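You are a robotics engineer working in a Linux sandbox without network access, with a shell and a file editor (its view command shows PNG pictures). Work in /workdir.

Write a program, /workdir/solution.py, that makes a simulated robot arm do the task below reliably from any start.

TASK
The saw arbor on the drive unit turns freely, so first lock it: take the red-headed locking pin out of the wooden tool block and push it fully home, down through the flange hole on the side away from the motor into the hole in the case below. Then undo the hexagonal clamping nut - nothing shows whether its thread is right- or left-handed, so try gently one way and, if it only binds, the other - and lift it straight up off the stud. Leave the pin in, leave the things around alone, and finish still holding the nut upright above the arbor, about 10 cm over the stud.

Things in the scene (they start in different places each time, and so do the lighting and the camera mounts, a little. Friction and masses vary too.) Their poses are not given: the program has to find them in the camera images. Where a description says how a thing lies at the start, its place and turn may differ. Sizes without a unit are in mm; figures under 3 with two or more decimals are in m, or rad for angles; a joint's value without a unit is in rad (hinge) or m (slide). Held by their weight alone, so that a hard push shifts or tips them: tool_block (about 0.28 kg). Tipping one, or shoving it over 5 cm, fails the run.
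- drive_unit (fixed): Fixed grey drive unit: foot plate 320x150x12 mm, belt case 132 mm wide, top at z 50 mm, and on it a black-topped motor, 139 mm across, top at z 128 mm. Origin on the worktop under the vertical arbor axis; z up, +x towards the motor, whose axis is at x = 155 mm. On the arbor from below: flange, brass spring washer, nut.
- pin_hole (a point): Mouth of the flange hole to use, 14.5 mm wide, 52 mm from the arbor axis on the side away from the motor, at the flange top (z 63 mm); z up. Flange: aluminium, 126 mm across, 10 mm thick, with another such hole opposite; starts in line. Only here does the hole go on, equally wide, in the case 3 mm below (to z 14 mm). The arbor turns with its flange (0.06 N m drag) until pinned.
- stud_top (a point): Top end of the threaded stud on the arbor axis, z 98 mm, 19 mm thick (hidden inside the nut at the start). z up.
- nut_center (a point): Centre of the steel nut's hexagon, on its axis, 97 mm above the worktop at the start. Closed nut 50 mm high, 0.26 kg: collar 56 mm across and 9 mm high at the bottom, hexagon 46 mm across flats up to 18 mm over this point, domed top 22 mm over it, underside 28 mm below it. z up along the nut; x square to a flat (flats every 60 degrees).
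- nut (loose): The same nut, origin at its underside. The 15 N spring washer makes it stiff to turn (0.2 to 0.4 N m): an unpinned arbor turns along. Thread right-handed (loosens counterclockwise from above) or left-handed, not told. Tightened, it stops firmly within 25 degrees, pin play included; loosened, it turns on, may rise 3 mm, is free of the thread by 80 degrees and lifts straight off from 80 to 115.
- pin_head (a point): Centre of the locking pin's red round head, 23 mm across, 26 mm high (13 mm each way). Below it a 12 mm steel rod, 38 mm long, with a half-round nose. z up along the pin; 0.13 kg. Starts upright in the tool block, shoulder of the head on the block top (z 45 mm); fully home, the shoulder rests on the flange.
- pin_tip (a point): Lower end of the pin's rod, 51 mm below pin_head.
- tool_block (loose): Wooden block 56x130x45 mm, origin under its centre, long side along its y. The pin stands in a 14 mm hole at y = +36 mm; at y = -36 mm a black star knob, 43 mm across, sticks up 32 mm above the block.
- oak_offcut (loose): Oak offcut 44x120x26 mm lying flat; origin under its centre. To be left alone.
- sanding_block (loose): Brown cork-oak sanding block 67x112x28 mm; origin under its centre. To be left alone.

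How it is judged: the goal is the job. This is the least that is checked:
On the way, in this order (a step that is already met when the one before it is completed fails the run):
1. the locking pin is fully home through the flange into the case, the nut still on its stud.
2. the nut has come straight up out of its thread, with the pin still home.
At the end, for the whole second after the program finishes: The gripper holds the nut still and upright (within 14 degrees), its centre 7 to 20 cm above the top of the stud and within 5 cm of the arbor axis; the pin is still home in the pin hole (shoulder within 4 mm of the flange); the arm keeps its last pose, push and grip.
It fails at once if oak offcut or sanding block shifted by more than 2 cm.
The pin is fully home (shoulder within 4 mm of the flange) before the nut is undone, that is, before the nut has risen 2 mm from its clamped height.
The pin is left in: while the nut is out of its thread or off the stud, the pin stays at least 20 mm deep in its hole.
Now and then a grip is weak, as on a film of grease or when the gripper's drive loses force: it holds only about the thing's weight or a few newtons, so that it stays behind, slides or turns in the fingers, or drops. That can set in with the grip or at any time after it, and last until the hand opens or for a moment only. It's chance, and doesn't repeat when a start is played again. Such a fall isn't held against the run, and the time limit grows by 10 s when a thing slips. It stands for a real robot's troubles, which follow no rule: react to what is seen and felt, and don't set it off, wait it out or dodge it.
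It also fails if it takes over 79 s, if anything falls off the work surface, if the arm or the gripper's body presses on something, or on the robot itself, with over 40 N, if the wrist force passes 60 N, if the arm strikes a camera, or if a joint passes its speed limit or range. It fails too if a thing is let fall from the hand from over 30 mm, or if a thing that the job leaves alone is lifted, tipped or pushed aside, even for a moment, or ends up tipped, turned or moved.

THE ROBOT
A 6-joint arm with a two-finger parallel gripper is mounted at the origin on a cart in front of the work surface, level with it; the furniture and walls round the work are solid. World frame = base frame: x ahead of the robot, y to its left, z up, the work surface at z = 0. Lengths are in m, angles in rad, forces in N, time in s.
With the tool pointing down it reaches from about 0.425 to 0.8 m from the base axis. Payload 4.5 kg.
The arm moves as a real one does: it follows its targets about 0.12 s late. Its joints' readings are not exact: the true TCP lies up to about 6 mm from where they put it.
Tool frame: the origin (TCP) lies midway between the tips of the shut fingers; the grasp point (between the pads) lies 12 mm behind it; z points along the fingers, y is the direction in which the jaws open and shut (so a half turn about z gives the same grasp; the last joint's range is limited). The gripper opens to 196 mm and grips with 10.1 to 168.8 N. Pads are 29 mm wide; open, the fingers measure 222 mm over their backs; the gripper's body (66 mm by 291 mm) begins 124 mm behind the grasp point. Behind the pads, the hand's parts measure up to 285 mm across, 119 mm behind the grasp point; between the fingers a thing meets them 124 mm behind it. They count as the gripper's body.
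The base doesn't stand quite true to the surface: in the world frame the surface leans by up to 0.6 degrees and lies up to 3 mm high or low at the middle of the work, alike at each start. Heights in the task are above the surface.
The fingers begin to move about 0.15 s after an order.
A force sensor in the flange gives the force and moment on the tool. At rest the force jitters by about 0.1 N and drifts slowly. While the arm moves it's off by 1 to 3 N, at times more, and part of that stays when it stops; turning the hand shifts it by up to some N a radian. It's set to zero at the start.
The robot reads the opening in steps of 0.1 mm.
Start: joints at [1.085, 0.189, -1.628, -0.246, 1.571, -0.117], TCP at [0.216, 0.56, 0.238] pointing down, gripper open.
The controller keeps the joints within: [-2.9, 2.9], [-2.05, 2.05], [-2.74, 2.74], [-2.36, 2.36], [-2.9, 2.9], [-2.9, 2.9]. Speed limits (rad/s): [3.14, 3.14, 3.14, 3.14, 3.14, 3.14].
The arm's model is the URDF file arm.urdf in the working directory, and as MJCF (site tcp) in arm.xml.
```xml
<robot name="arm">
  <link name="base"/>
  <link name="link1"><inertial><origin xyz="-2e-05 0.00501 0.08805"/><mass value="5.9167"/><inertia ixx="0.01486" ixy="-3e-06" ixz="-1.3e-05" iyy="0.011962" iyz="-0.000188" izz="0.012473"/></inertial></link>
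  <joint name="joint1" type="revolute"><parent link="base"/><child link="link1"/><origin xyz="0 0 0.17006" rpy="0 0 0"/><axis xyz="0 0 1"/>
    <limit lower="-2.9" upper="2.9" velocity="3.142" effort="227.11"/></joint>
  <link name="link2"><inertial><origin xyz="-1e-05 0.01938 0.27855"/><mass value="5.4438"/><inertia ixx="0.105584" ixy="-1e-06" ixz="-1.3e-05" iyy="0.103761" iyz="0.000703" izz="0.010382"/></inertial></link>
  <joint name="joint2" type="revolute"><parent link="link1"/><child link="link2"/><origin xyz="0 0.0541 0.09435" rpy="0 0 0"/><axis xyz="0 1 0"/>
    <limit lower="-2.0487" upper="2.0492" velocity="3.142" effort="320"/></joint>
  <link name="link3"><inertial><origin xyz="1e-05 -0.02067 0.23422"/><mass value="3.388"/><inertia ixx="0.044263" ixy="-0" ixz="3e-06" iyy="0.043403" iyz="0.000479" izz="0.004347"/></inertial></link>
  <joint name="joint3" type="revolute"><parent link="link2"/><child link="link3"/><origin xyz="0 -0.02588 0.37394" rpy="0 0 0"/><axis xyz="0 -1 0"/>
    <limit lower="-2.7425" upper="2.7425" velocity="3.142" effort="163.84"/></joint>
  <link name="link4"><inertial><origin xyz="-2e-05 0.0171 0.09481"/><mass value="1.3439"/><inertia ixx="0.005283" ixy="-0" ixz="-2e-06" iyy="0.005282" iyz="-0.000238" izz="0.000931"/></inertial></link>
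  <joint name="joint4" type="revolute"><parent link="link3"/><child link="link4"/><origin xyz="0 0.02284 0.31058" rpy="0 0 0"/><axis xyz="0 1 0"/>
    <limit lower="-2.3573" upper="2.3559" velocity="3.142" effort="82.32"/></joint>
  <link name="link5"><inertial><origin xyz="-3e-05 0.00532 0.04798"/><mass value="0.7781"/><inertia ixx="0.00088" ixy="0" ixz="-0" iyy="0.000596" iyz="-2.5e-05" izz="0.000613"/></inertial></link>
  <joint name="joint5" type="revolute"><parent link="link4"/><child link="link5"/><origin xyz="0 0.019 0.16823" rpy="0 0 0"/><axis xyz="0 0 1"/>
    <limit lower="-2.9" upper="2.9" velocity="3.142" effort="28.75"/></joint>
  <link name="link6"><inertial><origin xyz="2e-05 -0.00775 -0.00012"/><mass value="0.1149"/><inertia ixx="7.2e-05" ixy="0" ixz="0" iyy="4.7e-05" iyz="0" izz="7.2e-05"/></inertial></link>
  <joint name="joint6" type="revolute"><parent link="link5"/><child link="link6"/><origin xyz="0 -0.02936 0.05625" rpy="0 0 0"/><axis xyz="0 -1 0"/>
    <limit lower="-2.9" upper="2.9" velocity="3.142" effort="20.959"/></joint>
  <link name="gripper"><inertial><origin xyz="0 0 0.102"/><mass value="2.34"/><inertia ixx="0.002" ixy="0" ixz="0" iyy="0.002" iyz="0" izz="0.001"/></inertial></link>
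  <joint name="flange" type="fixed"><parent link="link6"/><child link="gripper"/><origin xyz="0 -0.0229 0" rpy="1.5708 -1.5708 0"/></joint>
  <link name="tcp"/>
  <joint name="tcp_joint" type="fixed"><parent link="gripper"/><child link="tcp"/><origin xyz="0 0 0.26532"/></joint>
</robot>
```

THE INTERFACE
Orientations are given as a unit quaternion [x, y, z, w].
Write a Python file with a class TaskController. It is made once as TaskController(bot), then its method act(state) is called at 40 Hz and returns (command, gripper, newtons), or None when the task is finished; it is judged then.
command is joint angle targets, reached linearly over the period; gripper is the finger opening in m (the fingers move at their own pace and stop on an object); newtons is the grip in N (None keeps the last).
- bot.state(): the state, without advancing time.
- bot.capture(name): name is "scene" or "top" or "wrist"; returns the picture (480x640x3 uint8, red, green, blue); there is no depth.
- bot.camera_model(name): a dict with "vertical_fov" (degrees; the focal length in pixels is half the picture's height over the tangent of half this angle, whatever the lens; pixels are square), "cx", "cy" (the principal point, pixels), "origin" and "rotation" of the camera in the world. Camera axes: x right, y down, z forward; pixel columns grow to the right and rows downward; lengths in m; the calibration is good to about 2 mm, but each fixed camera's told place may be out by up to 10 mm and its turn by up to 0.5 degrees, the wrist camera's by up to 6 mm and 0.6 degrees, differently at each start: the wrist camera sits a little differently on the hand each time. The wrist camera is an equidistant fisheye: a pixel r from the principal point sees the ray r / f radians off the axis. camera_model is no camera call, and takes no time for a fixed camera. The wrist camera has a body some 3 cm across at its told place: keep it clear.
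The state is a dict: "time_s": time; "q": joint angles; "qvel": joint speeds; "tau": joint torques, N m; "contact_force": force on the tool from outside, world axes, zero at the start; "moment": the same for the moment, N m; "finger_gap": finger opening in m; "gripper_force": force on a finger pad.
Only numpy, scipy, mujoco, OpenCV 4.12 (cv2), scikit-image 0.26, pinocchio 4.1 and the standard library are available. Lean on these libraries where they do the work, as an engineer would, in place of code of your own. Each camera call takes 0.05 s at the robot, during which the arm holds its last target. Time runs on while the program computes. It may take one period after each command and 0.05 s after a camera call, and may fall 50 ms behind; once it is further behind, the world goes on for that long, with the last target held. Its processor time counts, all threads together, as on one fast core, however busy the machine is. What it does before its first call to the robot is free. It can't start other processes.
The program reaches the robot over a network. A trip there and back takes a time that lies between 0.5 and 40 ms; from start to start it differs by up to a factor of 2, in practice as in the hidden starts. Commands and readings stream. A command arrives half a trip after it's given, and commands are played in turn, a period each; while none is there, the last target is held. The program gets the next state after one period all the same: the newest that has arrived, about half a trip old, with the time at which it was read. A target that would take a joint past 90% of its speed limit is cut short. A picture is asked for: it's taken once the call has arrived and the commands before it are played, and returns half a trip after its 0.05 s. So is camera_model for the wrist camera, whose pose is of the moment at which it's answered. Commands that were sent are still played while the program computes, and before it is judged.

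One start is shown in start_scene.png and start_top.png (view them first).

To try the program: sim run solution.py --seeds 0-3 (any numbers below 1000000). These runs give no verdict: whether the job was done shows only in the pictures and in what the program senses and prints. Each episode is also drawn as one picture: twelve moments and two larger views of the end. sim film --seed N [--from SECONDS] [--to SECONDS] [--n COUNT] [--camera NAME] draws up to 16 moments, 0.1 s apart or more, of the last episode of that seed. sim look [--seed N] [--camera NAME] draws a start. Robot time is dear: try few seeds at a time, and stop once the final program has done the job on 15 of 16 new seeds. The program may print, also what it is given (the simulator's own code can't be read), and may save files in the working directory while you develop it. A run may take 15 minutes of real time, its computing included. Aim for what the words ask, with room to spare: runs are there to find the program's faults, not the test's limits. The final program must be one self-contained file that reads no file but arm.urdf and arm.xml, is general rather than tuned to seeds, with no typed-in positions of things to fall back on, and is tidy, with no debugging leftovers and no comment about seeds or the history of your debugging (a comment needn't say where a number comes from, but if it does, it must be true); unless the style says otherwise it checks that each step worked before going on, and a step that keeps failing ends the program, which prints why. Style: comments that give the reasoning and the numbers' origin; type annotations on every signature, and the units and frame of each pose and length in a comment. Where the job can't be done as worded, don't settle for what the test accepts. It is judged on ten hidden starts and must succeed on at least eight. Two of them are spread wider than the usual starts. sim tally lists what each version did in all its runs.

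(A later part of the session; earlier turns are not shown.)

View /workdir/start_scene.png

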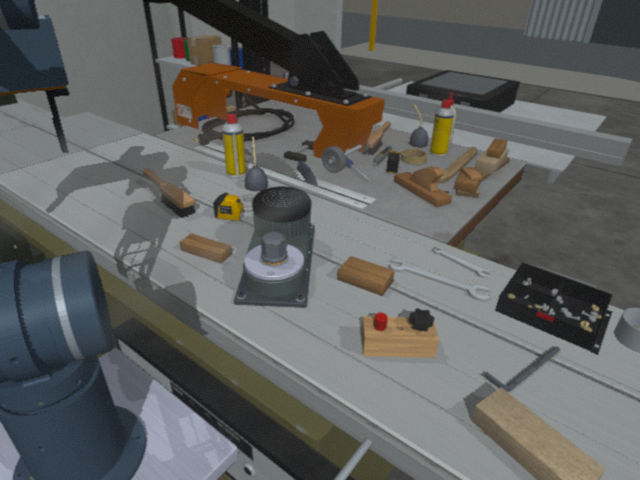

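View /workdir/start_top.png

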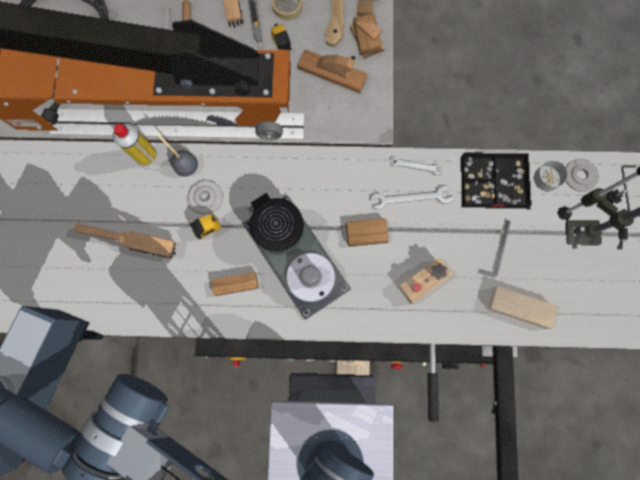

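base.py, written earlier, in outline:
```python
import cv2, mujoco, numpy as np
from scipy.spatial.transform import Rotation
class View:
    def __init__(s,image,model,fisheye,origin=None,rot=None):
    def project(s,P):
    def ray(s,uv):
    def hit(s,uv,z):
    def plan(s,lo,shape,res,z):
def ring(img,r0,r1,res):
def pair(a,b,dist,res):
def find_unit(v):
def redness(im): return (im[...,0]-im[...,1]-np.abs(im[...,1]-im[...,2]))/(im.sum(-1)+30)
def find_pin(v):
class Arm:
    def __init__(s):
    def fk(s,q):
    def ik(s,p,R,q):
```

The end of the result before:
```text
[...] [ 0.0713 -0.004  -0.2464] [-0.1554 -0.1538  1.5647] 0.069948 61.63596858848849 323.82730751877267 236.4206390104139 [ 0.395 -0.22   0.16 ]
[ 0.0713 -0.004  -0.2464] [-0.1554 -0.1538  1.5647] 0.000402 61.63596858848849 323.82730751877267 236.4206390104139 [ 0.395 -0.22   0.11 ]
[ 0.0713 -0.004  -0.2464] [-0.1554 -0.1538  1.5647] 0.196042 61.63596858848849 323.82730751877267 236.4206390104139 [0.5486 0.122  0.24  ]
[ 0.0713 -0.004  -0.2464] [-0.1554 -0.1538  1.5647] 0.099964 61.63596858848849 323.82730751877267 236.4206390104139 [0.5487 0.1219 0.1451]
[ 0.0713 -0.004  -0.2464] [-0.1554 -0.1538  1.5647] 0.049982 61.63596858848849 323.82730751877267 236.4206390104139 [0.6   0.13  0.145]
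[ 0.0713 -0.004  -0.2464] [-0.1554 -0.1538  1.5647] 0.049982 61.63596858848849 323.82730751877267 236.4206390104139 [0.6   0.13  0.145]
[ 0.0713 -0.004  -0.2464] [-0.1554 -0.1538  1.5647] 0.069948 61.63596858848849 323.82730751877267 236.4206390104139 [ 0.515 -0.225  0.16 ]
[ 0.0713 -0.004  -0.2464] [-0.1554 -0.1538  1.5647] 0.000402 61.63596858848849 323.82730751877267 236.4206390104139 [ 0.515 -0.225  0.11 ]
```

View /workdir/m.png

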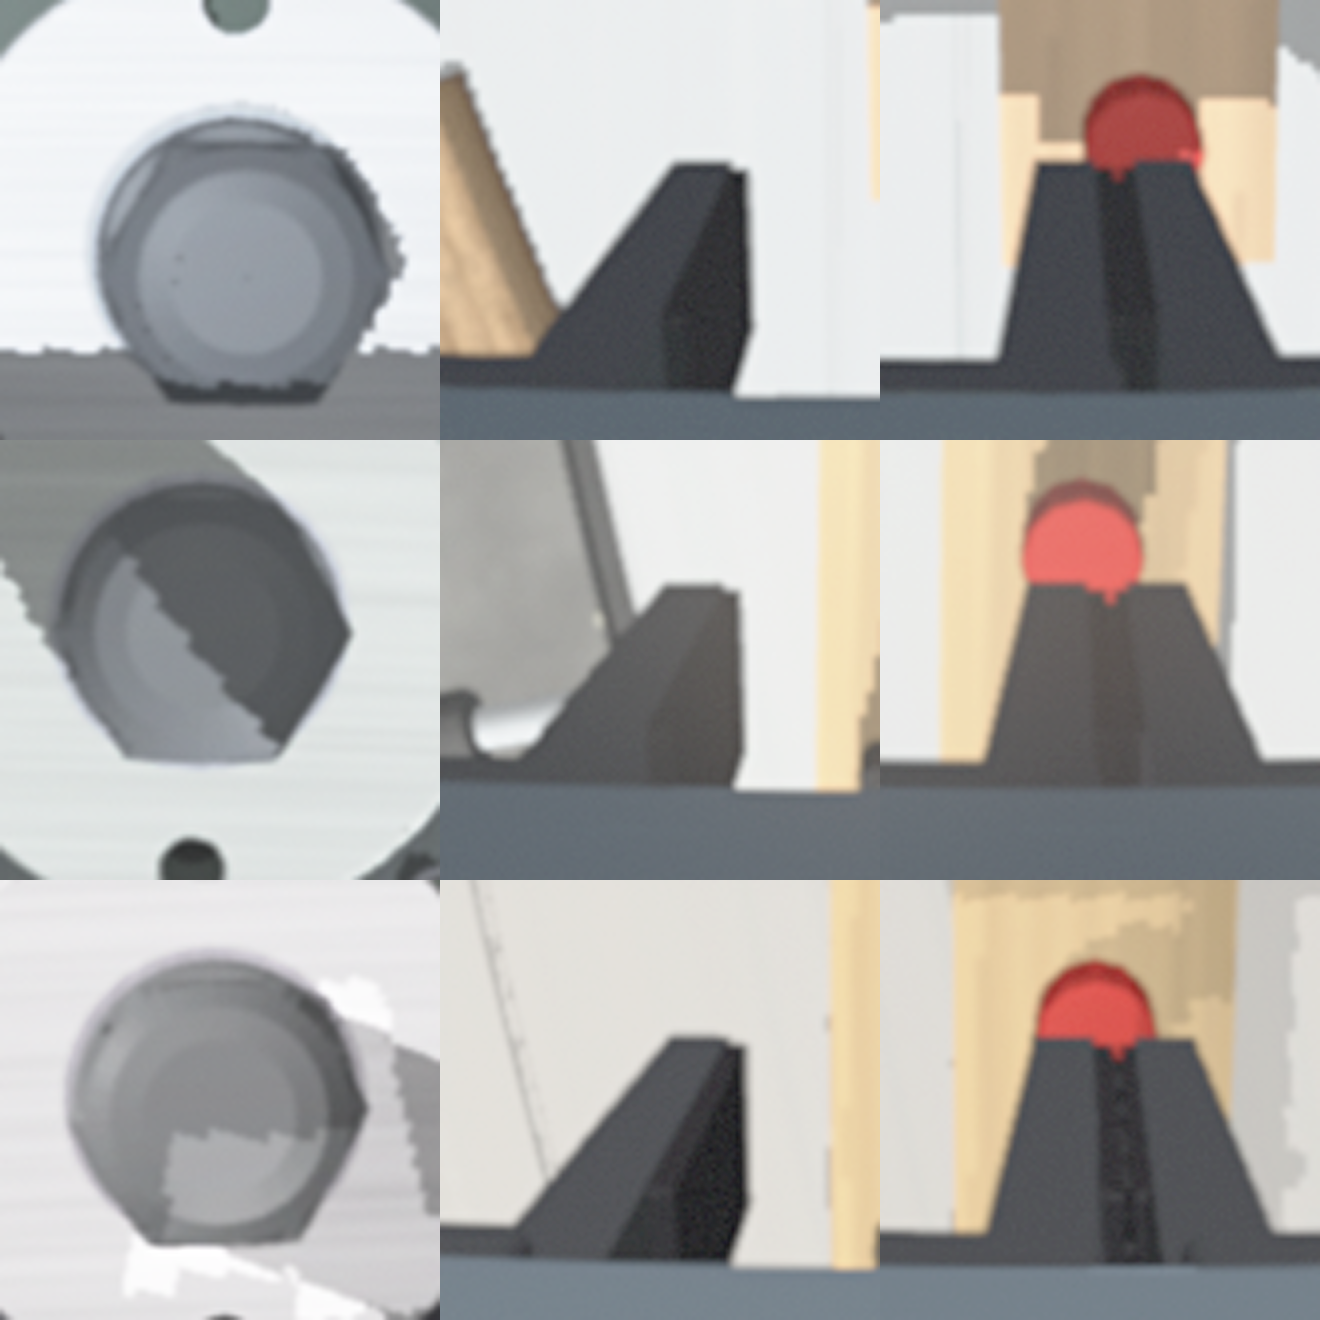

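```bash
cd /workdir; cat > t3.py <<'E'
from base import *
import pickle,glob
from scipy.optimize import least_squares
np.set_printoptions(precision=4,suppress=True,linewidth=200)
A=Arm()
def samp(g,uv):
    sh=uv.shape[:-1]; uv=uv.reshape(sh[0],-1,2).astype(np.float32)
    return cv2.remap(g,uv[...,0],uv[...,1],cv2.INTER_CUBIC,borderMode=cv2.BORDER_REPLICATE).reshape(sh)
def edges(g,uv,n,reach):
    t=np.arange(-reach-1,reach+1.01,.25); pr=samp(g,uv[:,None]+t[None,:,None]*n[:,None])
    d=pr[:,6:]-pr[:,:-6]; tt=t[3:-3]; k=d.argmax(1); mx=d.max(1)
    w=np.clip(d-.6*mx[:,None],0,None)*(np.abs(tt-tt[k][:,None])<=1.5)
    off=(w*tt).sum(1)/(w.sum(1)+1e-9)
    return uv+off[:,None]*n,mx>8
def circ(c,r,n):
    a=np.arange(n)*2*np.pi/n; d=np.stack([np.cos(a),np.sin(a),0*a],1); return c+r*d,d
def fl(x):
    d=np.array([np.cos(x[3]),np.sin(x[3]),0]); P,N=circ(x[:3],.063,72); a,b=circ(x[:3]+.052*d,.00725,20); c,e=circ(x[:3]-.052*d,.00725,20)
    return np.vstack([P,a,c]),np.vstack([-N,b,e])
def meas(v,g,P,N,reach):
    uv=v.project(P); n=v.project(P+1e-4*N)-uv; n/=np.linalg.norm(n,axis=1)[:,None]
    e,ok=edges(g,uv,n,reach); return e,n,ok&(uv[:,1]<295)
for k,f in enumerate(sorted(glob.glob('d/p1_*'))):
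    l,s=pickle.load(open(f,'rb'))
    _,u,a=find_unit(View(s[0][1],s[0][2],False)); obs=[]
    for n,im,c,st in s[1:5]:
        v=View(im,c,True); g=im.mean(-1).astype(np.float32)
        gg=np.log(v.plan(u-.11,(221,221),.001,.063).mean(-1)+10); F=(ring(gg,.058,.062,.001)-ring(gg,.064,.067,.001))[85:136,85:136]
        x=np.r_[u+(np.array(np.unravel_index(F.argmax(),F.shape))-25)*.001,.063,a]
        for reach in (5,4,2,2):
            e,nn,ok=meas(v,g,*fl(x),reach)
            r=least_squares(lambda x:((v.project(fl(x)[0])-e)*nn).sum(1)[ok],x,loss='cauchy',f_scale=.4,x_scale=[.001]*3+[.02]); x=r.x
        ok2=ok.copy(); ok2[ok]=np.abs(r.fun)<.6
        print(x,ok2.sum(),r.fun[np.abs(r.fun)<.6].std(), np.median(r.fun[:60]),np.median(r.fun[-15:]))
        p,R=A.fk(st['q']); obs.append((v,p,R,e,nn,ok2,c))
    o0=R.T@(v.o-p);R0=R.T@v.R
    def cam(y,p,R,c,im=None): return View(im,c,True,p+R@(o0+np.r_[y[4:6],0]),R@R0@Rotation.from_rotvec(y[6:9]).as_matrix())
    def res(y): return np.concatenate([((cam(y,p,R,c).project(fl(y)[0])-e)*nn).sum(1)[ok] for v,p,R,e,nn,ok,c in obs])
    r=least_squares(res,np.r_[x,np.zeros(5)],x_scale=.001); y=r.x; print('BA',y,r.fun.std())
    for n,im,c,st in [s[1],s[2],s[5]]:
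        g=im.mean(-1).astype(np.float32); v=cam(y,np.zeros(3),np.eye(3),c); h=st['finger_gap']/2
        def fm(z):
            P=[];N=[]
            for sg in(-1,1):
                for xx in np.linspace(-.008,.008,12): P.append([xx+z[0]-.0145,sg*h+z[1],z[2]]);N.append([0,-sg,0])
                for yy in np.linspace(.005,.010,6): P.append([z[0],sg*(h+yy)+z[1],z[2]]);N.append([1,0,0])
            return np.array(P),np.array(N,float)
        z=np.array([.0145,0,0])
        for reach in (9,4,2):
            e,nn,ok=meas(v,g,*fm(z),reach)
            r=least_squares(lambda z:((v.project(fm(z)[0])-e)*nn).sum(1)[ok],z,loss='cauchy',f_scale=.4,x_scale=.001); z=r.x
        print('  finger',h*2,z*1000,r.fun.std(),e[[5,14,23,32]].round(2).ravel())
E
python3 t3.py
```

```text
[ 0.5577 -0.0148  0.0597  0.1457] 91 0.16991706095156509 0.007255661033287726 1.1606636573304328
[ 0.5581 -0.0153  0.0596  0.1506] 85 0.1673487646897201 -0.0014230984648768681 1.7352094311690731
[ 0.5618 -0.0166  0.0612  0.1625] 57 0.1877730366750105 0.06874723214300929 0.20834879425913339
[ 0.5587 -0.0115  0.0608  0.1553] 53 0.19055644939607125 0.11023353704080929 0.2889625893915661
BA [ 0.5612 -0.0134  0.0598  0.1563  0.0011 -0.0032  0.0059  0.0056 -0.0009] 0.2552223438037852
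  finger 0.196042 [13.5004  0.4984 -4.864 ] 0.7298848610466394 [182.83 277.49 171.05 254.79 480.91 277.24 492.59 252.94]
  finger 0.099964 [14.8752  0.434  -6.2254] 0.4513924787812944 [253.94 277.46 241.86 254.74 411.72 277.32 424.15 253.71]
  finger 0.069948 [14.622   0.5009 -7.2416] 0.39357980627269307 [277.45 278.57 265.47 254.97 388.96 278.46 401.38 253.97]
[0.5419 0.0919 0.0604 0.4327] 95 0.2082876566913446 0.039016713460675465 0.6605553109215507
[0.5425 0.0922 0.0603 0.4337] 92 0.19911534406229014 0.02531652926044923 0.37190919003903034
[0.5435 0.0927 0.0617 0.4511] 57 0.23507398522778933 0.1294574210172146 0.0578350355727842
[0.542  0.0931 0.063  0.4474] 54 0.20873781034584593 0.14228666813390095 0.15117420793271671
BA [ 0.5428  0.0933  0.0606  0.4429 -0.0023 -0.0011  0.0088  0.0011 -0.0023] 0.30769402701117293
  finger 0.196042 [13.8766  0.4461 -5.5702] 0.6560099699100259 [180.65 272.96 168.94 250.13 480.76 273.4  492.37 249.03]
  finger 0.099964 [14.7572  0.3596 -6.3614] 0.38126730865071234 [251.92 273.41 239.92 250.39 410.38 273.63 422.89 249.87]
  finger 0.069948 [14.5936  0.3749 -6.9522] 0.3599182063014644 [275.36 274.21 263.54 250.52 387.04 274.37 399.76 249.93]
[0.597  0.1294 0.0643 0.1793] 85 0.18481567732215168 0.053194453976152405 0.8624595402181239
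[0.5975 0.13   0.0636 0.1832] 91 0.24206778541741192 0.043354137731748565 0.6874297307583019
[0.6012 0.1307 0.0641 0.1766] 55 0.13678233633109904 0.05570282436790548 1.422600096289198
[0.5963 0.1339 0.0644 0.1839] 53 0.2438141609095827 0.11472617946397567 0.7124795100408314
BA [ 0.5993  0.1332  0.0638  0.1889 -0.0002 -0.0012  0.0071 -0.0035 -0.0123] 0.22257223821269648
  finger 0.196042 [13.5516  0.3639 -8.1344] 0.796208620859659 [180.89 275.52 169.58 252.46 483.27 278.99 495.32 254.3 ]
  finger 0.099964 [15.2321  0.2937 -9.2705] 0.6652180042525551 [252.75 275.83 240.91 253.38 412.64 277.66 425.72 253.92]
  finger 0.069948 [ 15.2065   0.318  -10.2178] 0.4905666596137357 [276.43 276.87 264.67 253.58 389.2  278.16 402.42 254.1 ]
```

```bash
cd /workdir; cat >> t3.py <<'E'
rows=[]
for k,f in enumerate(sorted(glob.glob('d/p1_*'))):
    l,s=pickle.load(open(f,'rb')); n,im,c,st=s[2]; v=View(im,c,True)
    x=np.array([[0.5581,-0.0153,0.0596,0.1506],[0.5425,0.0922,0.0603,0.4337],[0.5975,0.13,0.0636,0.1832]][k])
    uv=v.project(fl(x)[0]); row=[]
    for cen in (uv[72:92].mean(0),uv[92:].mean(0),uv[18]):
        o=cen.astype(int)-18; z=cv2.resize(im[o[1]:o[1]+36,o[0]:o[0]+36,::-1],None,fx=10,fy=10,interpolation=cv2.INTER_CUBIC)
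        for p in uv: cv2.circle(z,tuple(((p-o+.5)*10).astype(int)),2,(0,0,255),-1)
        row.append(z)
    rows.append(np.hstack(row))
cv2.imwrite('m.png',np.vstack(rows))
E
python3 t3.py >/dev/null
```

View /workdir/m.png

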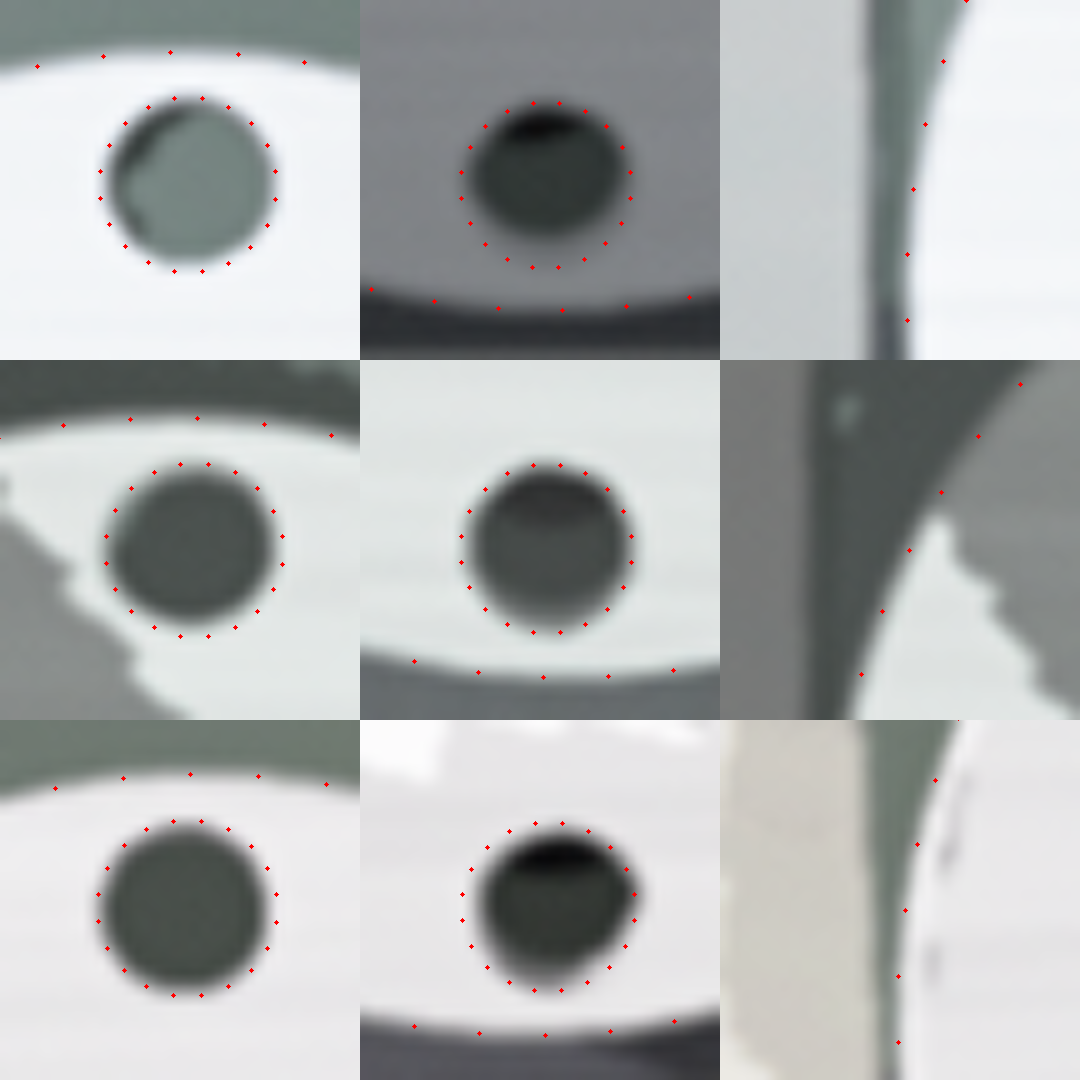

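```bash
cd /workdir; sed -i 's/g=im.mean(-1).astype(np.float32)/g=(255*(im\/255.)**2.2).mean(-1).astype(np.float32)/; s/mx>8/mx>3/; s/return e,n,ok&(uv\[:,1\]<295)/w=(v.o-P); w\/=np.linalg.norm(w,axis=1)[:,None]; return e,n,ok\&(uv[:,1]<295)\&(((w*N).sum(1)>-.04)|(np.arange(len(P))<72))/' t3.py; python3 t3.py
```

```text
[ 0.5577 -0.0149  0.0578  0.1528] 90 0.14369283213307243 -0.007573306672313202 0.2378805810870692
[ 0.5581 -0.0154  0.0583  0.1525] 88 0.1845532355136264 -0.008768765759696748 0.27574801513439795
[ 0.5618 -0.0167  0.0597  0.1396] 50 0.12918129660827826 -0.009817527531478729 0.0945180090334746
[ 0.5585 -0.0112  0.0598  0.1534] 54 0.1836233425793272 0.04601363095136758 0.0817202391186275
BA [ 0.5612 -0.0135  0.0586  0.1539  0.0021 -0.0034  0.0037  0.0061 -0.0014] 0.22634457744876535
  finger 0.196042 [15.4795  0.4684 -3.9184] 0.7329705549025679 [183.19 274.63 171.62 253.8  480.33 274.58 492.08 252.13]
  finger 0.099964 [15.1541  0.3924 -4.2355] 0.4792359501083991 [254.52 276.62 242.56 253.89 411.05 276.56 423.4  253.18]
  finger 0.069948 [14.6161  0.4993 -4.466 ] 0.43129241278070146 [278.05 277.8  266.25 254.43 388.31 277.75 400.61 253.41]
[0.5418 0.0918 0.0584 0.4393] 91 0.19831099153738493 0.0066798150887772256 0.0279649850079666
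[0.5425 0.0921 0.0591 0.4391] 86 0.18769154983634642 -0.008424277840629343 0.14463844575848703
[0.5435 0.0924 0.0608 0.4432] 56 0.2551355888052905 0.038099711636366336 0.22186994349814393
[0.5419 0.0932 0.0619 0.4476] 55 0.25907240445688573 -0.009090288377826496 -0.005005954174627104
BA [ 0.5429  0.0932  0.0595  0.4457 -0.0016 -0.0011  0.007   0.0013 -0.003 ] 0.28394212657456736
  finger 0.196042 [15.4078  0.4283 -4.6895] 0.6859670947081488 [180.8  270.68 169.38 249.59 479.97 271.34 491.72 248.61]
  finger 0.099964 [15.129   0.4132 -4.7486] 0.45030174630342884 [252.43 272.56 240.5  249.91 409.7  272.89 422.31 249.33]
  finger 0.069948 [14.6329  0.4263 -4.5364] 0.37938113214056346 [275.88 273.5  264.17 250.04 386.5  273.73 399.01 249.49]
[0.597  0.1294 0.0623 0.1959] 92 0.2036067308430967 0.0045942891287093866 0.3657791470011615
[0.5975 0.13   0.0625 0.1921] 87 0.22244922370939396 0.05072540213723614 0.44369909921167194
[0.6012 0.1305 0.0626 0.1768] 55 0.13275759589430478 -0.014372676076618076 -0.0009540206539476164
[0.5962 0.1342 0.0635 0.1911] 52 0.22984089221023515 0.005846311857053223 0.0011218121462523707
BA [ 0.5994  0.1333  0.0624  0.2011  0.0004 -0.0011  0.006  -0.0037 -0.0127] 0.25085627528324583
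  finger 0.196042 [15.8578  0.399  -7.2242] 0.8305853200439626 [181.35 272.11 170.12 251.13 482.66 275.72 494.88 253.08]
  finger 0.099964 [15.4444  0.3401 -7.1833] 0.688776983641217 [253.45 275.01 241.67 252.83 411.85 276.9  424.92 253.34]
  finger 0.069948 [14.6304  0.3864 -7.2563] 0.47973156573433656 [277.11 276.83 265.48 253.02 388.39 278.15 401.56 253.59]
```

```bash
cd /workdir; cat > solution.py <<'E'
"""Lock the saw arbor with the pin, undo the clamping nut and lift it off the stud.

Units are m, rad, N and s throughout. "World" is the base frame as the joint readings give it.
"Tool" has its origin at the TCP, z along the fingers, y along the jaws and x towards the wrist camera.
"""
from __future__ import annotations

from collections import deque
from dataclasses import dataclass
from typing import Any, Callable, Generator

import cv2
import mujoco
import numpy as np
from scipy.optimize import least_squares
from scipy.spatial.transform import Rotation

Array = np.ndarray
Step = Generator[None, None, Any]  # a piece of behaviour; it yields once per control period

DT = 0.025
UP = np.array([0.0, 0.0, 1.0])

# Sizes from the task description (m); heights are above the worktop.
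FLANGE_Z, FLANGE_R = 0.063, 0.063
HOLE_OFFSET, HOLE_R = 0.052, 0.00725
MOTOR_OFFSET, MOTOR_Z = 0.155, 0.128
NUT_Z, HEX_TOP_Z, NUT_TOP_Z, NUT_FLATS = 0.097, 0.115, 0.119, 0.046
STUD_Z = 0.098
HEAD_D, HEAD_H, ROD_L = 0.023, 0.026, 0.038
BLOCK_Z, KNOB_OFFSET = 0.045, 0.072
FULL_GAP, PAD_HALF_WIDTH = 0.196, 0.0145


class Failure(Exception):
    """A step that kept failing; the text says why."""


# ---------------------------------------------------------------- geometry

def heading(yaw: float) -> Array:
    """Horizontal world unit vector at `yaw`."""
    return np.array([np.cos(yaw), np.sin(yaw), 0.0])


def nearest(angle: float, reference: float, period: float) -> float:
    """The angle equal to `angle` modulo `period` that lies nearest to `reference`."""
    return reference + (angle - reference + period / 2) % period - period / 2


def tool_rotation(yaw: float, tilt: float = 0.0) -> Array:
    """World-from-tool rotation: pointing down, x at `yaw`, fingers then swung towards x by `tilt`."""
    return Rotation.from_euler("ZXY", [yaw, np.pi, tilt]).as_matrix()


class Arm:
    """Kinematics of the TCP, in the world frame."""

    def __init__(self) -> None:
        self.model = mujoco.MjModel.from_xml_path("arm.xml")
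        self.data = mujoco.MjData(self.model)

    def forward(self, q: Array) -> tuple[Array, Array]:
        self.data.qpos[:] = q
        mujoco.mj_kinematics(self.model, self.data)
        return self.data.site_xpos[0].copy(), self.data.site_xmat[0].reshape(3, 3).copy()

    def inverse(self, position: Array, rotation: Array, q: Array) -> Array:
        """Newton steps from the nearby `q`, which keeps the arm on one branch."""
        jac = np.zeros((6, 6))
        for _ in range(20):
            p, r = self.forward(q)
            error = np.r_[position - p, Rotation.from_matrix(rotation @ r.T).as_rotvec()]
            if np.abs(error).max() < 1e-6:
                if np.all(np.abs(q) < self.model.jnt_range[:, 1] - 0.02):
                    return q
                break
            mujoco.mj_comPos(self.model, self.data)
            mujoco.mj_jacSite(self.model, self.data, jac[:3], jac[3:], 0)
            q = q + np.linalg.solve(jac.T @ jac + 1e-6 * np.eye(6), jac.T @ error)
        raise Failure(f"the arm cannot reach {position.round(3)}")


# ---------------------------------------------------------------- vision

@dataclass
class View:
    """A picture with its camera; `origin` (m) and `rotation` place the camera in the frame of the points."""
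    image: Array
    lens: dict
    origin: Array
    rotation: Array
    fisheye: bool

    def _intrinsics(self) -> tuple[float, Array]:
        focal = self.image.shape[0] / 2 / np.tan(np.radians(self.lens["vertical_fov"]) / 2)
        return focal, np.array([self.lens["cx"], self.lens["cy"]])

    def project(self, points: Array) -> Array:
        """Pixels (column, row) of points."""
        focal, centre = self._intrinsics()
        v = (points - self.origin) @ self.rotation
        if not self.fisheye:
            return centre + focal * v[..., :2] / v[..., 2:]
        r = np.maximum(np.linalg.norm(v[..., :2], axis=-1, keepdims=True), 1e-9)
        return centre + focal * np.arctan2(r, v[..., 2:]) * v[..., :2] / r

    def ray(self, pixel: Array) -> Array:
        """Unit direction seen by a pixel."""
        focal, centre = self._intrinsics()
        m = (pixel - centre) / focal
        r = max(np.linalg.norm(m), 1e-9)
        angle = r if self.fisheye else np.arctan(r)
        return self.rotation @ np.r_[m / r * np.sin(angle), np.cos(angle)]

    def plan(self, corner: Array, shape: tuple[int, int], cell: float) -> Array:
        """The picture resampled on a level grid from `corner` (m): rows along x, columns along y."""
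        i, j = np.indices(shape)
        return sample(self.image, self.project(corner + cell * np.stack([i, j, 0 * i], -1))).astype(np.float32)


def sample(image: Array, pixels: Array) -> Array:
    """Interpolated values at a 2-D array of pixels."""
    return cv2.remap(image, pixels.astype(np.float32), None, cv2.INTER_CUBIC, borderMode=cv2.BORDER_REPLICATE)


def log_grey(image: Array) -> Array:
    """Differences of log brightness are the same in light and in shadow."""
    return np.log(image.mean(-1, dtype=np.float32) + 10)


def redness(image: Array) -> Array:
    """About 0.3 to 0.5 on the pin's head, and near 0 on grey and on (orange) wood."""
    r, g, b = np.moveaxis(image.astype(np.float32), -1, 0)
    return (r - g - np.abs(g - b)) / (r + g + b + 30)


def ring_mean(image: Array, inner: float, outer: float, cell: float) -> Array:
    """Mean over a ring (radii in m) about every cell of a plan."""
    n = int(outer / cell) + 1
    radius = np.hypot(*np.mgrid[-n:n + 1, -n:n + 1]) * cell
    kernel = ((radius >= inner) & (radius <= outer)).astype(np.float32)
    return cv2.filter2D(image, -1, kernel / kernel.sum(), borderType=cv2.BORDER_REPLICATE)


def flange_score(plan: Array, cell: float) -> Array:
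    """High at the centre of a bright disc of the flange's size."""
    grey = log_grey(plan)
    return ring_mean(grey, 0.054, 0.061, cell) - ring_mean(grey, 0.065, 0.070, cell)


# The part of the worktop that the arm can reach, as a grid (world, m) about as fine as the top camera's pixels.
AREA_CORNER, AREA_SHAPE, AREA_CELL = np.array([0.30, -0.60, 0.0]), (260, 480), 0.0025


def best_pair(first: Array, second: Array, distance: float) -> tuple[float, Array, float]:
    """Two features `distance` apart that both score well: score, world place of the first, yaw to the second."""
    n = int(distance / AREA_CELL) + 2
    padded = np.pad(second, n, constant_values=second.min())
    best = (-np.inf, AREA_CORNER, 0.0)
    for yaw in np.radians(np.arange(-180, 180, 3)):
        i, j = n + np.round(distance / AREA_CELL * heading(yaw)[:2]).astype(int)
        other = padded[i:i + AREA_SHAPE[0], j:j + AREA_SHAPE[1]]
        score = np.minimum(first, other) / 2 + (first + other) / 4
        cell = np.unravel_index(score.argmax(), AREA_SHAPE)
        if score[cell] > best[0]:
            best = (float(score[cell]), AREA_CORNER + AREA_CELL * np.array([*cell, 0]), float(yaw))
    return best


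def area_plan(top: View, z: float) -> Array:
    return top.plan(AREA_CORNER + z * UP, AREA_SHAPE, AREA_CELL)


def find_unit(top: View) -> tuple[Array, float]:
    """Rough flange centre (world) and yaw to the motor: a bright disc next to a black one."""
    grey = log_grey(area_plan(top, MOTOR_Z))
    motor = ring_mean(grey, 0.078, 0.090, AREA_CELL) - ring_mean(grey, 0, 0.064, AREA_CELL)
    score, place, yaw = best_pair(flange_score(area_plan(top, FLANGE_Z), AREA_CELL), motor, MOTOR_OFFSET)
    if score < 0.25:
        raise Failure("the top camera does not show the drive unit")
    return place + FLANGE_Z * UP, yaw


def find_block(top: View) -> tuple[Array, float]:
    """Rough centre of the pin's head (world) and yaw to the knob: a red dot next to a black one."""
    plan = area_plan(top, BLOCK_Z + HEAD_H)
    red, bright = redness(plan), np.log(plan[..., 0] + 10)
    head = ring_mean(red, 0, 0.009, AREA_CELL) - ring_mean(red, 0.016, 0.026, AREA_CELL)
    knob = ring_mean(bright, 0.024, 0.029, AREA_CELL) - ring_mean(bright, 0, 0.015, AREA_CELL)
    # The weights bring both scores to about 1, and only a red spot can be the head.
    score, place, yaw = best_pair(np.where(head > 0.06, 3 * head, -9), knob / 2, KNOB_OFFSET)
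    if score < 0.1:
        raise Failure("the top camera does not show the pin in the tool block")
    return place + (BLOCK_Z + HEAD_H / 2) * UP, yaw


Outline = Callable[[Array], tuple[Array, Array]]  # parameters -> pixels on an edge, pixels just to its bright side


def fit_outline(image: Array, outline: Outline, guess: Array, reaches: tuple[int, ...]) -> tuple[Array, float]:
    """Fit an outline to dark-to-bright edges, searched within each of `reaches` pixels in turn.

    Returns the parameters and the share of the outline that lies on an edge.
    """
    # The lens blurs light, not grey values, so edges are unbiased only with the gamma undone.
    light = ((np.arange(256, dtype=np.float32) / 255) ** 2.2)[image].mean(-1)
    for reach in reaches:
        pixels, beside = outline(guess)
        normals = (beside - pixels) / np.linalg.norm(beside - pixels, axis=1, keepdims=True)
        steps = np.arange(-reach - 1, reach + 1.01, 0.25)
        profile = sample(light, pixels[:, None] + steps[:, None] * normals[:, None])
        rise, steps = profile[:, 6:] - profile[:, :-6], steps[3:-3]
        peak = rise.max(1, keepdims=True)
        weight = np.maximum(rise - 0.6 * peak, 0) * (np.abs(steps - steps[rise.argmax(1)][:, None]) <= 1.5)
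        edges = pixels + (weight @ steps / (weight.sum(1) + 1e-9))[:, None] * normals
        seen = peak[:, 0] > 0.005
        if seen.sum() < 3 * len(guess):
            return guess, 0.0
        fit = least_squares(lambda x: ((outline(x)[0] - edges) * normals).sum(1)[seen], guess,
                            loss="cauchy", f_scale=0.4, x_scale="jac", max_nfev=12)
        guess = fit.x
    return guess, float(np.sum(np.abs(fit.fun) < 0.8) / len(pixels))


def calibrate_on_fingers(told: View, gap: float) -> tuple[Array, Array]:
    """The wrist camera's origin and rotation in the tool frame, from where it sees the open fingertips.

    The told mount may be 6 mm out. Correcting its place and roll makes the picture exact
    at the fingertips; the tilt error that is left (0.6 degrees) is 0.4 mm at the pin's tip.
    """
    points, normals = [], []  # tool frame: the pads' lower edges, and the tips' edges on the camera's side
    for side in (-1, 1):
        for x in np.linspace(-0.008, 0.008, 10):
            points.append([x, side * gap / 2, 0])
            normals.append([0, -side, 0])
        for y in np.linspace(0.005, 0.010, 8):
            points.append([PAD_HALF_WIDTH + 0.0005, side * (gap / 2 + y), 0])
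            normals.append([1, 0, 0])
    points, normals = np.array(points), np.array(normals, float)

    shifts = np.mgrid[-7:8, -7:8, -5:6].reshape(3, -1).T * [0.0012, 0.0012, 0.002]
    grey = log_grey(told.image)
    outer, inner = (sample(grey, told.project(points + d * normals - shifts[:, None])) for d in (0.0012, -0.0012))
    shift = shifts[np.clip(outer - inner, -1, 1).sum(1).argmax()]

    def mounted(x: Array) -> View:
        roll = Rotation.from_rotvec(x[3] * UP).as_matrix()
        return View(told.image, told.lens, roll @ (told.origin + x[:3]), roll @ told.rotation, True)

    def outline(x: Array) -> tuple[Array, Array]:
        view = mounted(x)
        return view.project(points), view.project(points + 1e-4 * normals)

    x, share = fit_outline(told.image, outline, np.r_[shift, 0.0], (3, 2))
    if share < 0.7:
        raise Failure("the wrist camera does not show the fingertips clearly")
    return mounted(x).origin, mounted(x).rotation


def fit_flange(view: View, centre: Array, yaw: float) -> tuple[Array, float]:
    """Centre of the flange top (world) and yaw from the pin hole to it, given both roughly.

    The rim gives place and height, the two holes give the yaw.
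    """
    cell, half, search = 0.001, 105, 30
    score = flange_score(view.plan(centre - [half * cell, half * cell, 0], (2 * half + 1,) * 2, cell), cell)
    score = score[half - search:half + search + 1, half - search:half + search + 1]
    centre = centre + cell * np.array([*np.subtract(np.unravel_index(score.argmax(), score.shape), search), 0])

    rim = np.array([heading(a) for a in np.linspace(0, 2 * np.pi, 72, endpoint=False)])
    yaws = yaw + np.radians(np.arange(-25, 25.5, 1.0))
    spots = np.array([[centre + side * HOLE_OFFSET * heading(a) + 0.003 * d for side in (-1, 1) for d in rim[::9]]
                      for a in yaws])
    yaw = yaws[sample(log_grey(view.image), view.project(spots)).mean(1).argmin()]

    # A hole's wall that faces the camera can be as bright as the flange, so that side is left out.
    holes = []
    for side in (-1, 1):
        sight = view.origin - (centre + side * HOLE_OFFSET * heading(yaw))
        holes.append((side, rim[::3][rim[::3] @ sight > -0.04 * np.linalg.norm(sight)]))
    normals = np.vstack([-rim] + [edge for _, edge in holes])

    def outline(x: Array) -> tuple[Array, Array]:
        points = x[:3] + np.vstack([FLANGE_R * rim] + [side * HOLE_OFFSET * heading(x[3]) + HOLE_R * edge
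                                                      for side, edge in holes])
        return view.project(points), view.project(points + 1e-4 * normals)

    x, share = fit_outline(view.image, outline, np.r_[centre, yaw], (4, 3, 2))
    if share < 0.5:
        raise Failure("the wrist camera does not show the flange clearly")
    return x[:3], float(x[3])


def find_head(view: View, near: Array, radius: float) -> Array | None:
    """Centre pixel of the red blob that is seen within `radius` of the point `near`, or None."""
    red = cv2.GaussianBlur(redness(view.image), (0, 0), 0.7)
    pixel = view.project(near)
    per_metre = np.linalg.norm(view.project(near + 0.001 * view.rotation[:, 0]) - pixel) / 0.001
    _, _, stats, centres = cv2.connectedComponentsWithStats((red > 0.13).astype(np.uint8))
    size = stats[1:, cv2.CC_STAT_AREA] / (np.pi * (HEAD_D / 2 * per_metre) ** 2)
    distance = np.linalg.norm(centres[1:] - pixel, axis=1) / per_metre
    fitting = np.flatnonzero((size > 0.4) & (size < 2.5) & (distance < radius))
    return centres[1 + fitting[distance[fitting].argmin()]] if len(fitting) else None


def triangulate(rays: list[tuple[Array, Array]]) -> Array:
    """The point nearest to all rays, each an origin and a unit direction."""
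    across = [np.eye(3) - np.outer(d, d) for _, d in rays]
    return np.linalg.solve(sum(across), sum(a @ origin for a, (origin, _) in zip(across, rays)))


def fit_hexagon(view: View, top: Array) -> float:
    """Yaw (modulo 60 degrees) of a flat's normal, for the hexagon whose upper face is centred on `top` (world)."""
    grey = log_grey(view.image)
    yaws = np.radians(np.arange(0, 60, 1.0))
    angle = (yaws[:, None] + np.radians(np.arange(0, 360, 60)))[..., None]
    normal = np.stack([np.cos(angle), np.sin(angle), 0 * angle], -1)
    flats = top + NUT_FLATS / 2 * normal + np.linspace(-0.011, 0.011, 12)[:, None] * np.cross(UP, normal)
    # Each flat may lie a millimetre from where it is expected, but it has to be straight and parallel.
    profile = np.stack([sample(grey, view.project(flats + d * normal).reshape(len(yaws), -1, 2))
                        for d in np.arange(-0.002, 0.0021, 0.0004)]).reshape(-1, *flats.shape[:3])
    contrast = np.sqrt(np.abs(np.median(profile[2:] - profile[:-2], axis=-1)) + 1e-6)
    steady = np.sqrt(np.abs(np.clip(profile[2:] - profile[:-2], -0.3, 0.3).mean(-1)))
    score = np.minimum(contrast, steady).max(0).sum(1)
    score = sum(np.roll(score, k) * (3 - abs(k)) for k in range(-2, 3))
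    return float(yaws[score.argmax()])


# ---------------------------------------------------------------- control

class TaskController:
    """Runs the job as one generator, which sets the targets and yields once per period."""

    def __init__(self, bot: Any) -> None:
        self.arm = Arm()
        self.bot = bot
        self.state = bot.state()
        self.q = np.array(self.state["q"])
        # Commanded TCP pose: world position (m), then yaw and tilt as in tool_rotation.
        position, rotation = self.arm.forward(self.q)
        self.pose = np.r_[position, np.arctan2(rotation[1, 0], rotation[0, 0]), 0.0]
        self.gap, self.grip = FULL_GAP, 20.0
        # The wrist camera in the tool frame: as told at first, corrected later.
        self.lens = bot.camera_model("wrist")
        self.mount = (rotation.T @ (self.lens["origin"] - position),
                      rotation.T @ Rotation.from_quat(self.lens["rotation"]).as_matrix())
        # Force readings (world force and moment) are taken against `zero`, read at tool rotation `zero_rotation`.
        self.readings: deque[Array] = deque(maxlen=10)
        self.zero, self.zero_rotation = np.zeros(6), rotation
        self.unloaded = [(rotation, self.zero)]
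        self.bias = np.zeros(3)
        self.flange, self.unit_yaw = np.zeros(3), 0.0  # world centre of the flange top, yaw to the motor
        self.job = self.run()

    def act(self, state: dict) -> tuple[Array, float, float] | None:
        self.state = state
        self.readings.append(np.r_[state["contact_force"], state["moment"]])
        try:
            next(self.job)
            self.q = self.arm.inverse(self.pose[:3], tool_rotation(*self.pose[3:]), self.q)
        except StopIteration:
            return None
        except Failure as failure:
            self.report(f"giving up: {failure}")
            return None
        return self.q, self.gap, self.grip

    def report(self, text: str) -> None:
        print(f"{self.state['time_s']:5.1f} s  {text}")

    # ---- sensing

    def tcp(self) -> tuple[Array, Array]:
        """Measured world position and rotation of the TCP."""
        return self.arm.forward(self.state["q"])

    def yaw(self) -> float:
        rotation = self.tcp()[1]
        return nearest(np.arctan2(rotation[1, 0], rotation[0, 0]), self.pose[3], 2 * np.pi)

    def fixed_view(self, name: str) -> View:
        lens = self.bot.camera_model(name)
        return View(self.bot.capture(name), lens, lens["origin"],
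                    Rotation.from_quat(lens["rotation"]).as_matrix(), False)

    def hand_view(self) -> View:
        """A wrist picture, placed in the tool frame."""
        return View(self.bot.capture("wrist"), self.lens, *self.mount, True)

    def wrist_view(self) -> View:
        """A wrist picture, placed in the world; the arm has to be at rest."""
        image = self.bot.capture("wrist")
        position, rotation = self.arm.forward(self.bot.state()["q"])
        return View(image, self.lens, position + rotation @ self.mount[0], rotation @ self.mount[1], True)

    def tare(self, empty: bool) -> Step:
        """Zero the force at rest. With an `empty` hand this also refines the sensor's bias.

        The bias is a vector fixed in the tool, so in world axes it swings by some N per radian of yaw.
        """
        yield from self.wait(self.readings.maxlen * DT)
        self.zero, self.zero_rotation = np.mean(self.readings, axis=0), self.tcp()[1]
        if empty:
            self.unloaded.append((self.zero_rotation, self.zero))
            turns = np.array([rotation for rotation, _ in self.unloaded])
            forces = np.array([zero[:3] for _, zero in self.unloaded])
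            self.bias = np.linalg.lstsq((turns - turns.mean(0)).reshape(-1, 3), (forces - forces.mean(0)).ravel(),
                                        rcond=0.1)[0]

    def load(self) -> tuple[Array, float]:
        """World force on the tool (N) and moment about the vertical (N m) since the last tare."""
        reading = np.mean(list(self.readings)[-3:], axis=0) - self.zero
        return reading[:3] - (self.tcp()[1] - self.zero_rotation) @ self.bias, float(reading[5])

    # ---- moving

    def wait(self, seconds: float) -> Step:
        for _ in range(round(seconds / DT)):
            yield

    def settle(self) -> Step:
        """Wait until the arm has caught up with its target."""
        for _ in range(40):
            yield
            if np.linalg.norm(self.tcp()[0] - self.pose[:3]) < 0.0006 and np.abs(self.state["qvel"]).max() < 0.012:
                return

    def follow(self, path: Callable[[float], Array], speed: float) -> Step:
        """Run along `path` (0..1 -> pose) with minimum jerk, peaking at `speed` (m/s) and 1.8 rad/s."""
        steps = np.diff([path(u) for u in np.linspace(0, 1, 11)], axis=0)
        length, turn = np.linalg.norm(steps[:, :3], axis=1).sum(), np.linalg.norm(steps[:, 3:], axis=1).sum()
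        # A minimum-jerk move peaks at 1.875 times its mean speed; the root holds it to about 1.5 m/s^2.
        count = int(max(1.875 * length / speed, 1.875 * turn / 1.8, 2 * np.sqrt(length), 0.2) / DT) + 1
        for t in np.arange(1, count + 1) / count:
            self.pose = path(t ** 3 * (10 - 15 * t + 6 * t * t))
            yield

    def move(self, position: Array, yaw: float | None = None, speed: float = 0.4, tilt: float = 0.0) -> Step:
        """Straight move of the TCP to a world position."""
        start = self.pose.copy()
        goal = np.r_[position, start[3] if yaw is None else yaw, tilt]
        yield from self.follow(lambda u: start + u * (goal - start), speed)

    def move_z(self, z: float, speed: float = 0.3) -> Step:
        yield from self.move(np.r_[self.pose[:2], z], speed=speed, tilt=self.pose[4])

    def swing(self, position: Array, yaw: float) -> Step:
        """Move to a world position on a spiral about the arbor, which goes round the nut and stays off the motor."""
        def polar(pose: Array) -> Array:
            x, y = pose[:2] - self.flange[:2]
            return np.r_[np.hypot(x, y), nearest(np.arctan2(y, x), self.unit_yaw + np.pi, 2 * np.pi), pose[2:]]

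        start, goal = polar(self.pose), polar(np.r_[position, yaw, self.pose[4]])

        def path(u: float) -> Array:
            now = start + u * (goal - start)
            return np.r_[self.flange[:2] + now[0] * heading(now[1])[:2], now[2:]]

        yield from self.follow(path, 0.4)

    def yield_sideways(self, force: Array) -> None:
        """Give way to a horizontal force beyond the sensor's 1 N of uncertainty."""
        size = np.linalg.norm(force[:2])
        if size > 1.0:
            self.pose[:2] += force[:2] / size * min(0.0003 * (size - 1.0), 0.005) * DT

    def fingers(self, gap: float, grip: float, comply: bool = False) -> Step:
        """Order an opening and wait for the fingers to stop, giving way sideways if told to `comply`."""
        self.gap, self.grip = gap, grip
        gaps: deque[float] = deque(maxlen=5)
        for tick in range(80):
            yield
            if comply:
                self.yield_sideways(self.load()[0])
            gaps.append(self.state["finger_gap"])
            if tick > 13 and np.ptp(gaps) < 0.0003:
                return

    def press(self, lowest: float, push: float, speed: float, comply: bool) -> Step:
        """Go down, at most to TCP height `lowest`, until a steady `push` (N) stops the tool; returns the height."""
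        heights: deque[float] = deque(maxlen=16)
        for _ in range(round(10 / DT)):
            force = self.load()[0]
            # Sideways force slows the descent too, so that a wedged pin has time to slide into line.
            resistance = force[2] + (0.5 * np.linalg.norm(force[:2]) if comply else 0)
            self.pose[2] -= DT * speed * np.clip(1 - resistance / push, -1, 1) * (1 if resistance < 2 else 0.4)
            if comply:
                self.yield_sideways(force)
            heights.append(self.pose[2])
            stopped = len(heights) == heights.maxlen and heights[0] - heights[-1] < 0.0002 and force[2] > 0.7 * push
            if stopped or self.pose[2] < lowest:
                break
            yield
        return float(self.tcp()[0][2])

    # ---- the job

    def level(self, height: float) -> float:
        """World z of a height above the worktop, taken from the flange as seen."""
        return self.flange[2] - FLANGE_Z + height

    def hole(self) -> Array:
        """World position of the pin hole's mouth."""
        return self.flange - HOLE_OFFSET * heading(self.unit_yaw)

    def run(self) -> Step:
        top = self.fixed_view("top")
        self.flange, self.unit_yaw = find_unit(top)
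        head, block_yaw = find_block(top)
        yield from self.survey_unit()
        head[2] = self.level(BLOCK_Z + HEAD_H / 2)
        held = yield from self.take_pin(head, nearest(block_yaw, self.unit_yaw, np.pi))
        yield from self.insert_pin(held)
        yield from self.seat_pin()
        yield from self.remove_nut()

    def survey_unit(self) -> Step:
        """Calibrate the wrist camera, and measure the hole from the very pose in which the pin will enter it."""
        yield from self.move(np.r_[self.hole()[:2], 0.2], self.unit_yaw, speed=0.65)
        yield from self.settle()
        self.mount = calibrate_on_fingers(self.hand_view(), self.state["finger_gap"])
        self.flange, self.unit_yaw = fit_flange(self.wrist_view(), self.flange, self.unit_yaw)
        yield from self.move(self.hole() + (ROD_L + 0.005) * UP, self.unit_yaw)
        yield from self.settle()
        yield from self.tare(empty=True)
        self.flange, self.unit_yaw = fit_flange(self.wrist_view(), self.flange, self.unit_yaw)
        self.report(f"flange at {self.flange.round(4)}, yaw {np.degrees(self.unit_yaw):.1f} degrees")
        yield from self.move_z(self.level(0.15))

    def take_pin(self, head: Array, yaw: float) -> Step:
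        self.gap = 0.06
        rays = []
        for back in (0.07, 0.0):
            yield from self.move(np.r_[(head - back * heading(yaw))[:2], self.level(0.15)], yaw)
            yield from self.settle()
            view = self.wrist_view()
            pixel = find_head(view, head, 0.04)
            rays.append((view.origin, view.ray(pixel)))
        found = triangulate(rays)
        self.report(f"pin {found.round(4)} expected {head.round(4)}")
        head = found
        yield from self.move(head - 0.003 * heading(yaw) - 0.008 * UP, yaw, speed=0.2)
        yield from self.settle()
        yield from self.tare(empty=True)
        position, rotation = self.tcp()
        held = rotation.T @ (head - position)
        yield from self.fingers(0.0, 40.0, comply=True)
        held[1] = 0
        for z in (0, 0.135):
            if z:
                yield from self.move_z(self.level(z), speed=0.15)
            view = self.hand_view()
            self.report(f"held {held.round(4)} px {find_head(view, held, 0.03)} exp {view.project(held)} gap {self.state['finger_gap']}")
        return held

    def insert_pin(self, held: Array) -> Step:
        yaw = self.unit_yaw
        home = self.hole() + HEAD_H / 2 * UP - tool_rotation(yaw) @ held
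        yield from self.swing(np.r_[home[:2], self.pose[2]], yaw)
        view = self.hand_view()
        self.report(f"px {find_head(view, held, 0.03)} gap {self.state['finger_gap']}")
        yield from self.move_z(home[2] + ROD_L + 0.006)
        yield from self.settle()
        yield from self.tare(empty=False)
        z = yield from self.press(home[2] - 0.012, 10.0, 0.012, comply=True)
        self.report(f"pin stopped {1000 * (z - home[2]):.1f} mm above home, moved {1000 * (self.pose - np.r_[home, 0, 0])[:2]}")
        self.pose[2] = z + 0.0005
        yield from self.fingers(0.04, 20.0)

    def seat_pin(self) -> Step:
        head_top = self.hole() + HEAD_H * UP
        yield from self.move(head_top + 0.012 * UP)
        yield from self.fingers(0.0, 20.0)
        yield from self.tare(empty=True)
        z = yield from self.press(head_top[2] - 0.008, 8.0, 0.008, comply=False)
        self.report(f"head top {1000 * (z - head_top[2]):.1f} mm above home")
        yield from self.move_z(self.level(0.14))

    def remove_nut(self) -> Step:
        self.gap = 0.09
        yield from self.move(np.r_[self.flange[:2], self.level(0.14)])
        yield from self.settle()
        flat = fit_hexagon(self.wrist_view(), np.r_[self.flange[:2], self.level(HEX_TOP_Z)])
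        yaw = nearest(flat + np.pi / 2, self.q[0], np.pi / 3)
        self.report(f"flat {np.degrees(nearest(flat - self.unit_yaw, 0, np.pi / 3)):.1f} bias {self.bias}")
        self.gap = 0.065
        yield from self.move(self.pose[:3], yaw)
        yield from self.move_z(self.level(0.095), speed=0.15)
        yield from self.settle()
        yield from self.tare(empty=True)
        yield from self.fingers(0.0, 12.0, comply=True)
        yield from self.fingers(0.0, 60.0, comply=True)
        self.report(f"nut gap {self.state['finger_gap']}")
        sense = 1
        while True:
            force, moment = self.load()
            self.yield_sideways(force)
            self.pose[2] += DT * np.clip(0.0003 * force[2], -0.004, 0.004)
            turned = sense * (self.pose[3] - yaw)
            if -sense * moment > 0.8:
                self.report(f"binds at {np.degrees(turned):.1f}")
                if sense < 0:
                    raise Failure("binds both ways")
                sense = -1
            elif turned > np.radians(98):
                break
            self.pose[3] += sense * DT * (0.25 if turned < 0.55 else 0.5)
            yield
        z = self.pose[2]
        while self.pose[2] < z + 0.035:
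            force, moment = self.load()
            self.yield_sideways(force)
            if force[2] < -15:
                raise Failure("nut stuck")
            self.pose[2] += DT * 0.015
            yield
        yield from self.move_z(self.level(0.095 + STUD_Z - NUT_Z + 0.11), speed=0.15)
        yield from self.settle()
        self.hand_view()
        self.report(f"done gap {self.state['finger_gap']} {self.load()}")
E
cat > mkdev.sh <<'E'
cat solution.py > dev.py
cat >> dev.py <<'F'

import pickle as _pk, time as _t
_Base=TaskController
class _Bot:
    def __init__(s,b): s.b=b; s.shots=[]
    def state(s): return s.b.state()
    def camera_model(s,n): return s.b.camera_model(n)
    def capture(s,n):
        im=s.b.capture(n); s.shots.append((n,im,s.b.state(),s.c.mount,s.c.lens if n=='wrist' else s.b.camera_model(n),s.c.flange.copy(),s.c.unit_yaw)); return im
class TaskController(_Base):
    def __init__(s,bot):
        b=_Bot(bot); b.c=s; super().__init__(b); s.log=[]
    def act(s,st):
        try: r=super().act(st)
        except Exception:
            import traceback; print(traceback.format_exc()); r=None
        g=s.job; names=[]
        while g is not None and getattr(g,'gi_frame',None) is not None: names.append(g.gi_code.co_name); g=g.gi_yieldfrom
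        s.log.append((st,s.pose.copy(),s.load(),s.tcp()[0],s.yaw(),'/'.join(names[1:])))
        if r is None:
            f=f'd/r{int(_t.time()*10)%10000000}.pkl'; print(f); _pk.dump((s.log,s.bot.shots),open(f,'wb'))
        return r
F
E
cat > show.py <<'E'
import pickle,sys,numpy as np
np.set_printoptions(precision=2,suppress=True,linewidth=200,floatmode='fixed')
l,s=pickle.load(open(sys.argv[1],'rb')); a,b,n=float(sys.argv[2]),float(sys.argv[3]),int(sys.argv[4])
for st,pose,(F,M),p,y,nm in l[::n]:
    if a<=st['time_s']<=b: print(f"{st['time_s']:.2f}",pose[:3]*1000,f"dz{(p[2]-pose[2])*1000:.2f} y{np.degrees(pose[3]):.1f}/{np.degrees(y):.1f}",F,f"M{M:.2f} g{st['finger_gap']*1000:.1f} {st['gripper_force']:.0f}",nm)
E
sh mkdev.sh; sim run dev.py --seeds 0
```

```text
seed 0: ran (30.87 s, 0.11 s of it while the program computed)
  peaks (forces smoothed over 0.04 s; joint_speed as a share of its limit): {'wrist_N': 46.79, 'joint_speed': 0.78}
  printed:
      3.6 s  flange at [ 0.5612 -0.0134  0.0544], yaw 8.4 degrees
      6.6 s  pin [ 0.4475 -0.2465  0.0537] expected [ 0.455  -0.2425  0.0494]
      8.5 s  held [ 0.003   0.     -0.0078] px [333.40551724 275.86344828] exp [333.43218959 276.22102107] gap 0.022244
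      9.6 s  held [ 0.003   0.     -0.0078] px [329.6349454  244.88923557] exp [333.43218959 276.22102107] gap 0.000402
     11.2 s  px None gap 0.000402
     16.3 s  pin stopped -0.9 mm above home, moved [-1.24259191  0.1155875 ]
     20.9 s  head top -7.1 mm above home
     22.1 s  flat -13.4 bias [ 7.52258164e+00 -1.05460836e+00 -3.50375621e-03]
     24.7 s  nut gap 0.045962
     29.6 s  giving up: nut stuck
    d/r2180474.pkl
seed 0 drawn, picture: /workdir/pics/film_5_0.png
1 run
```

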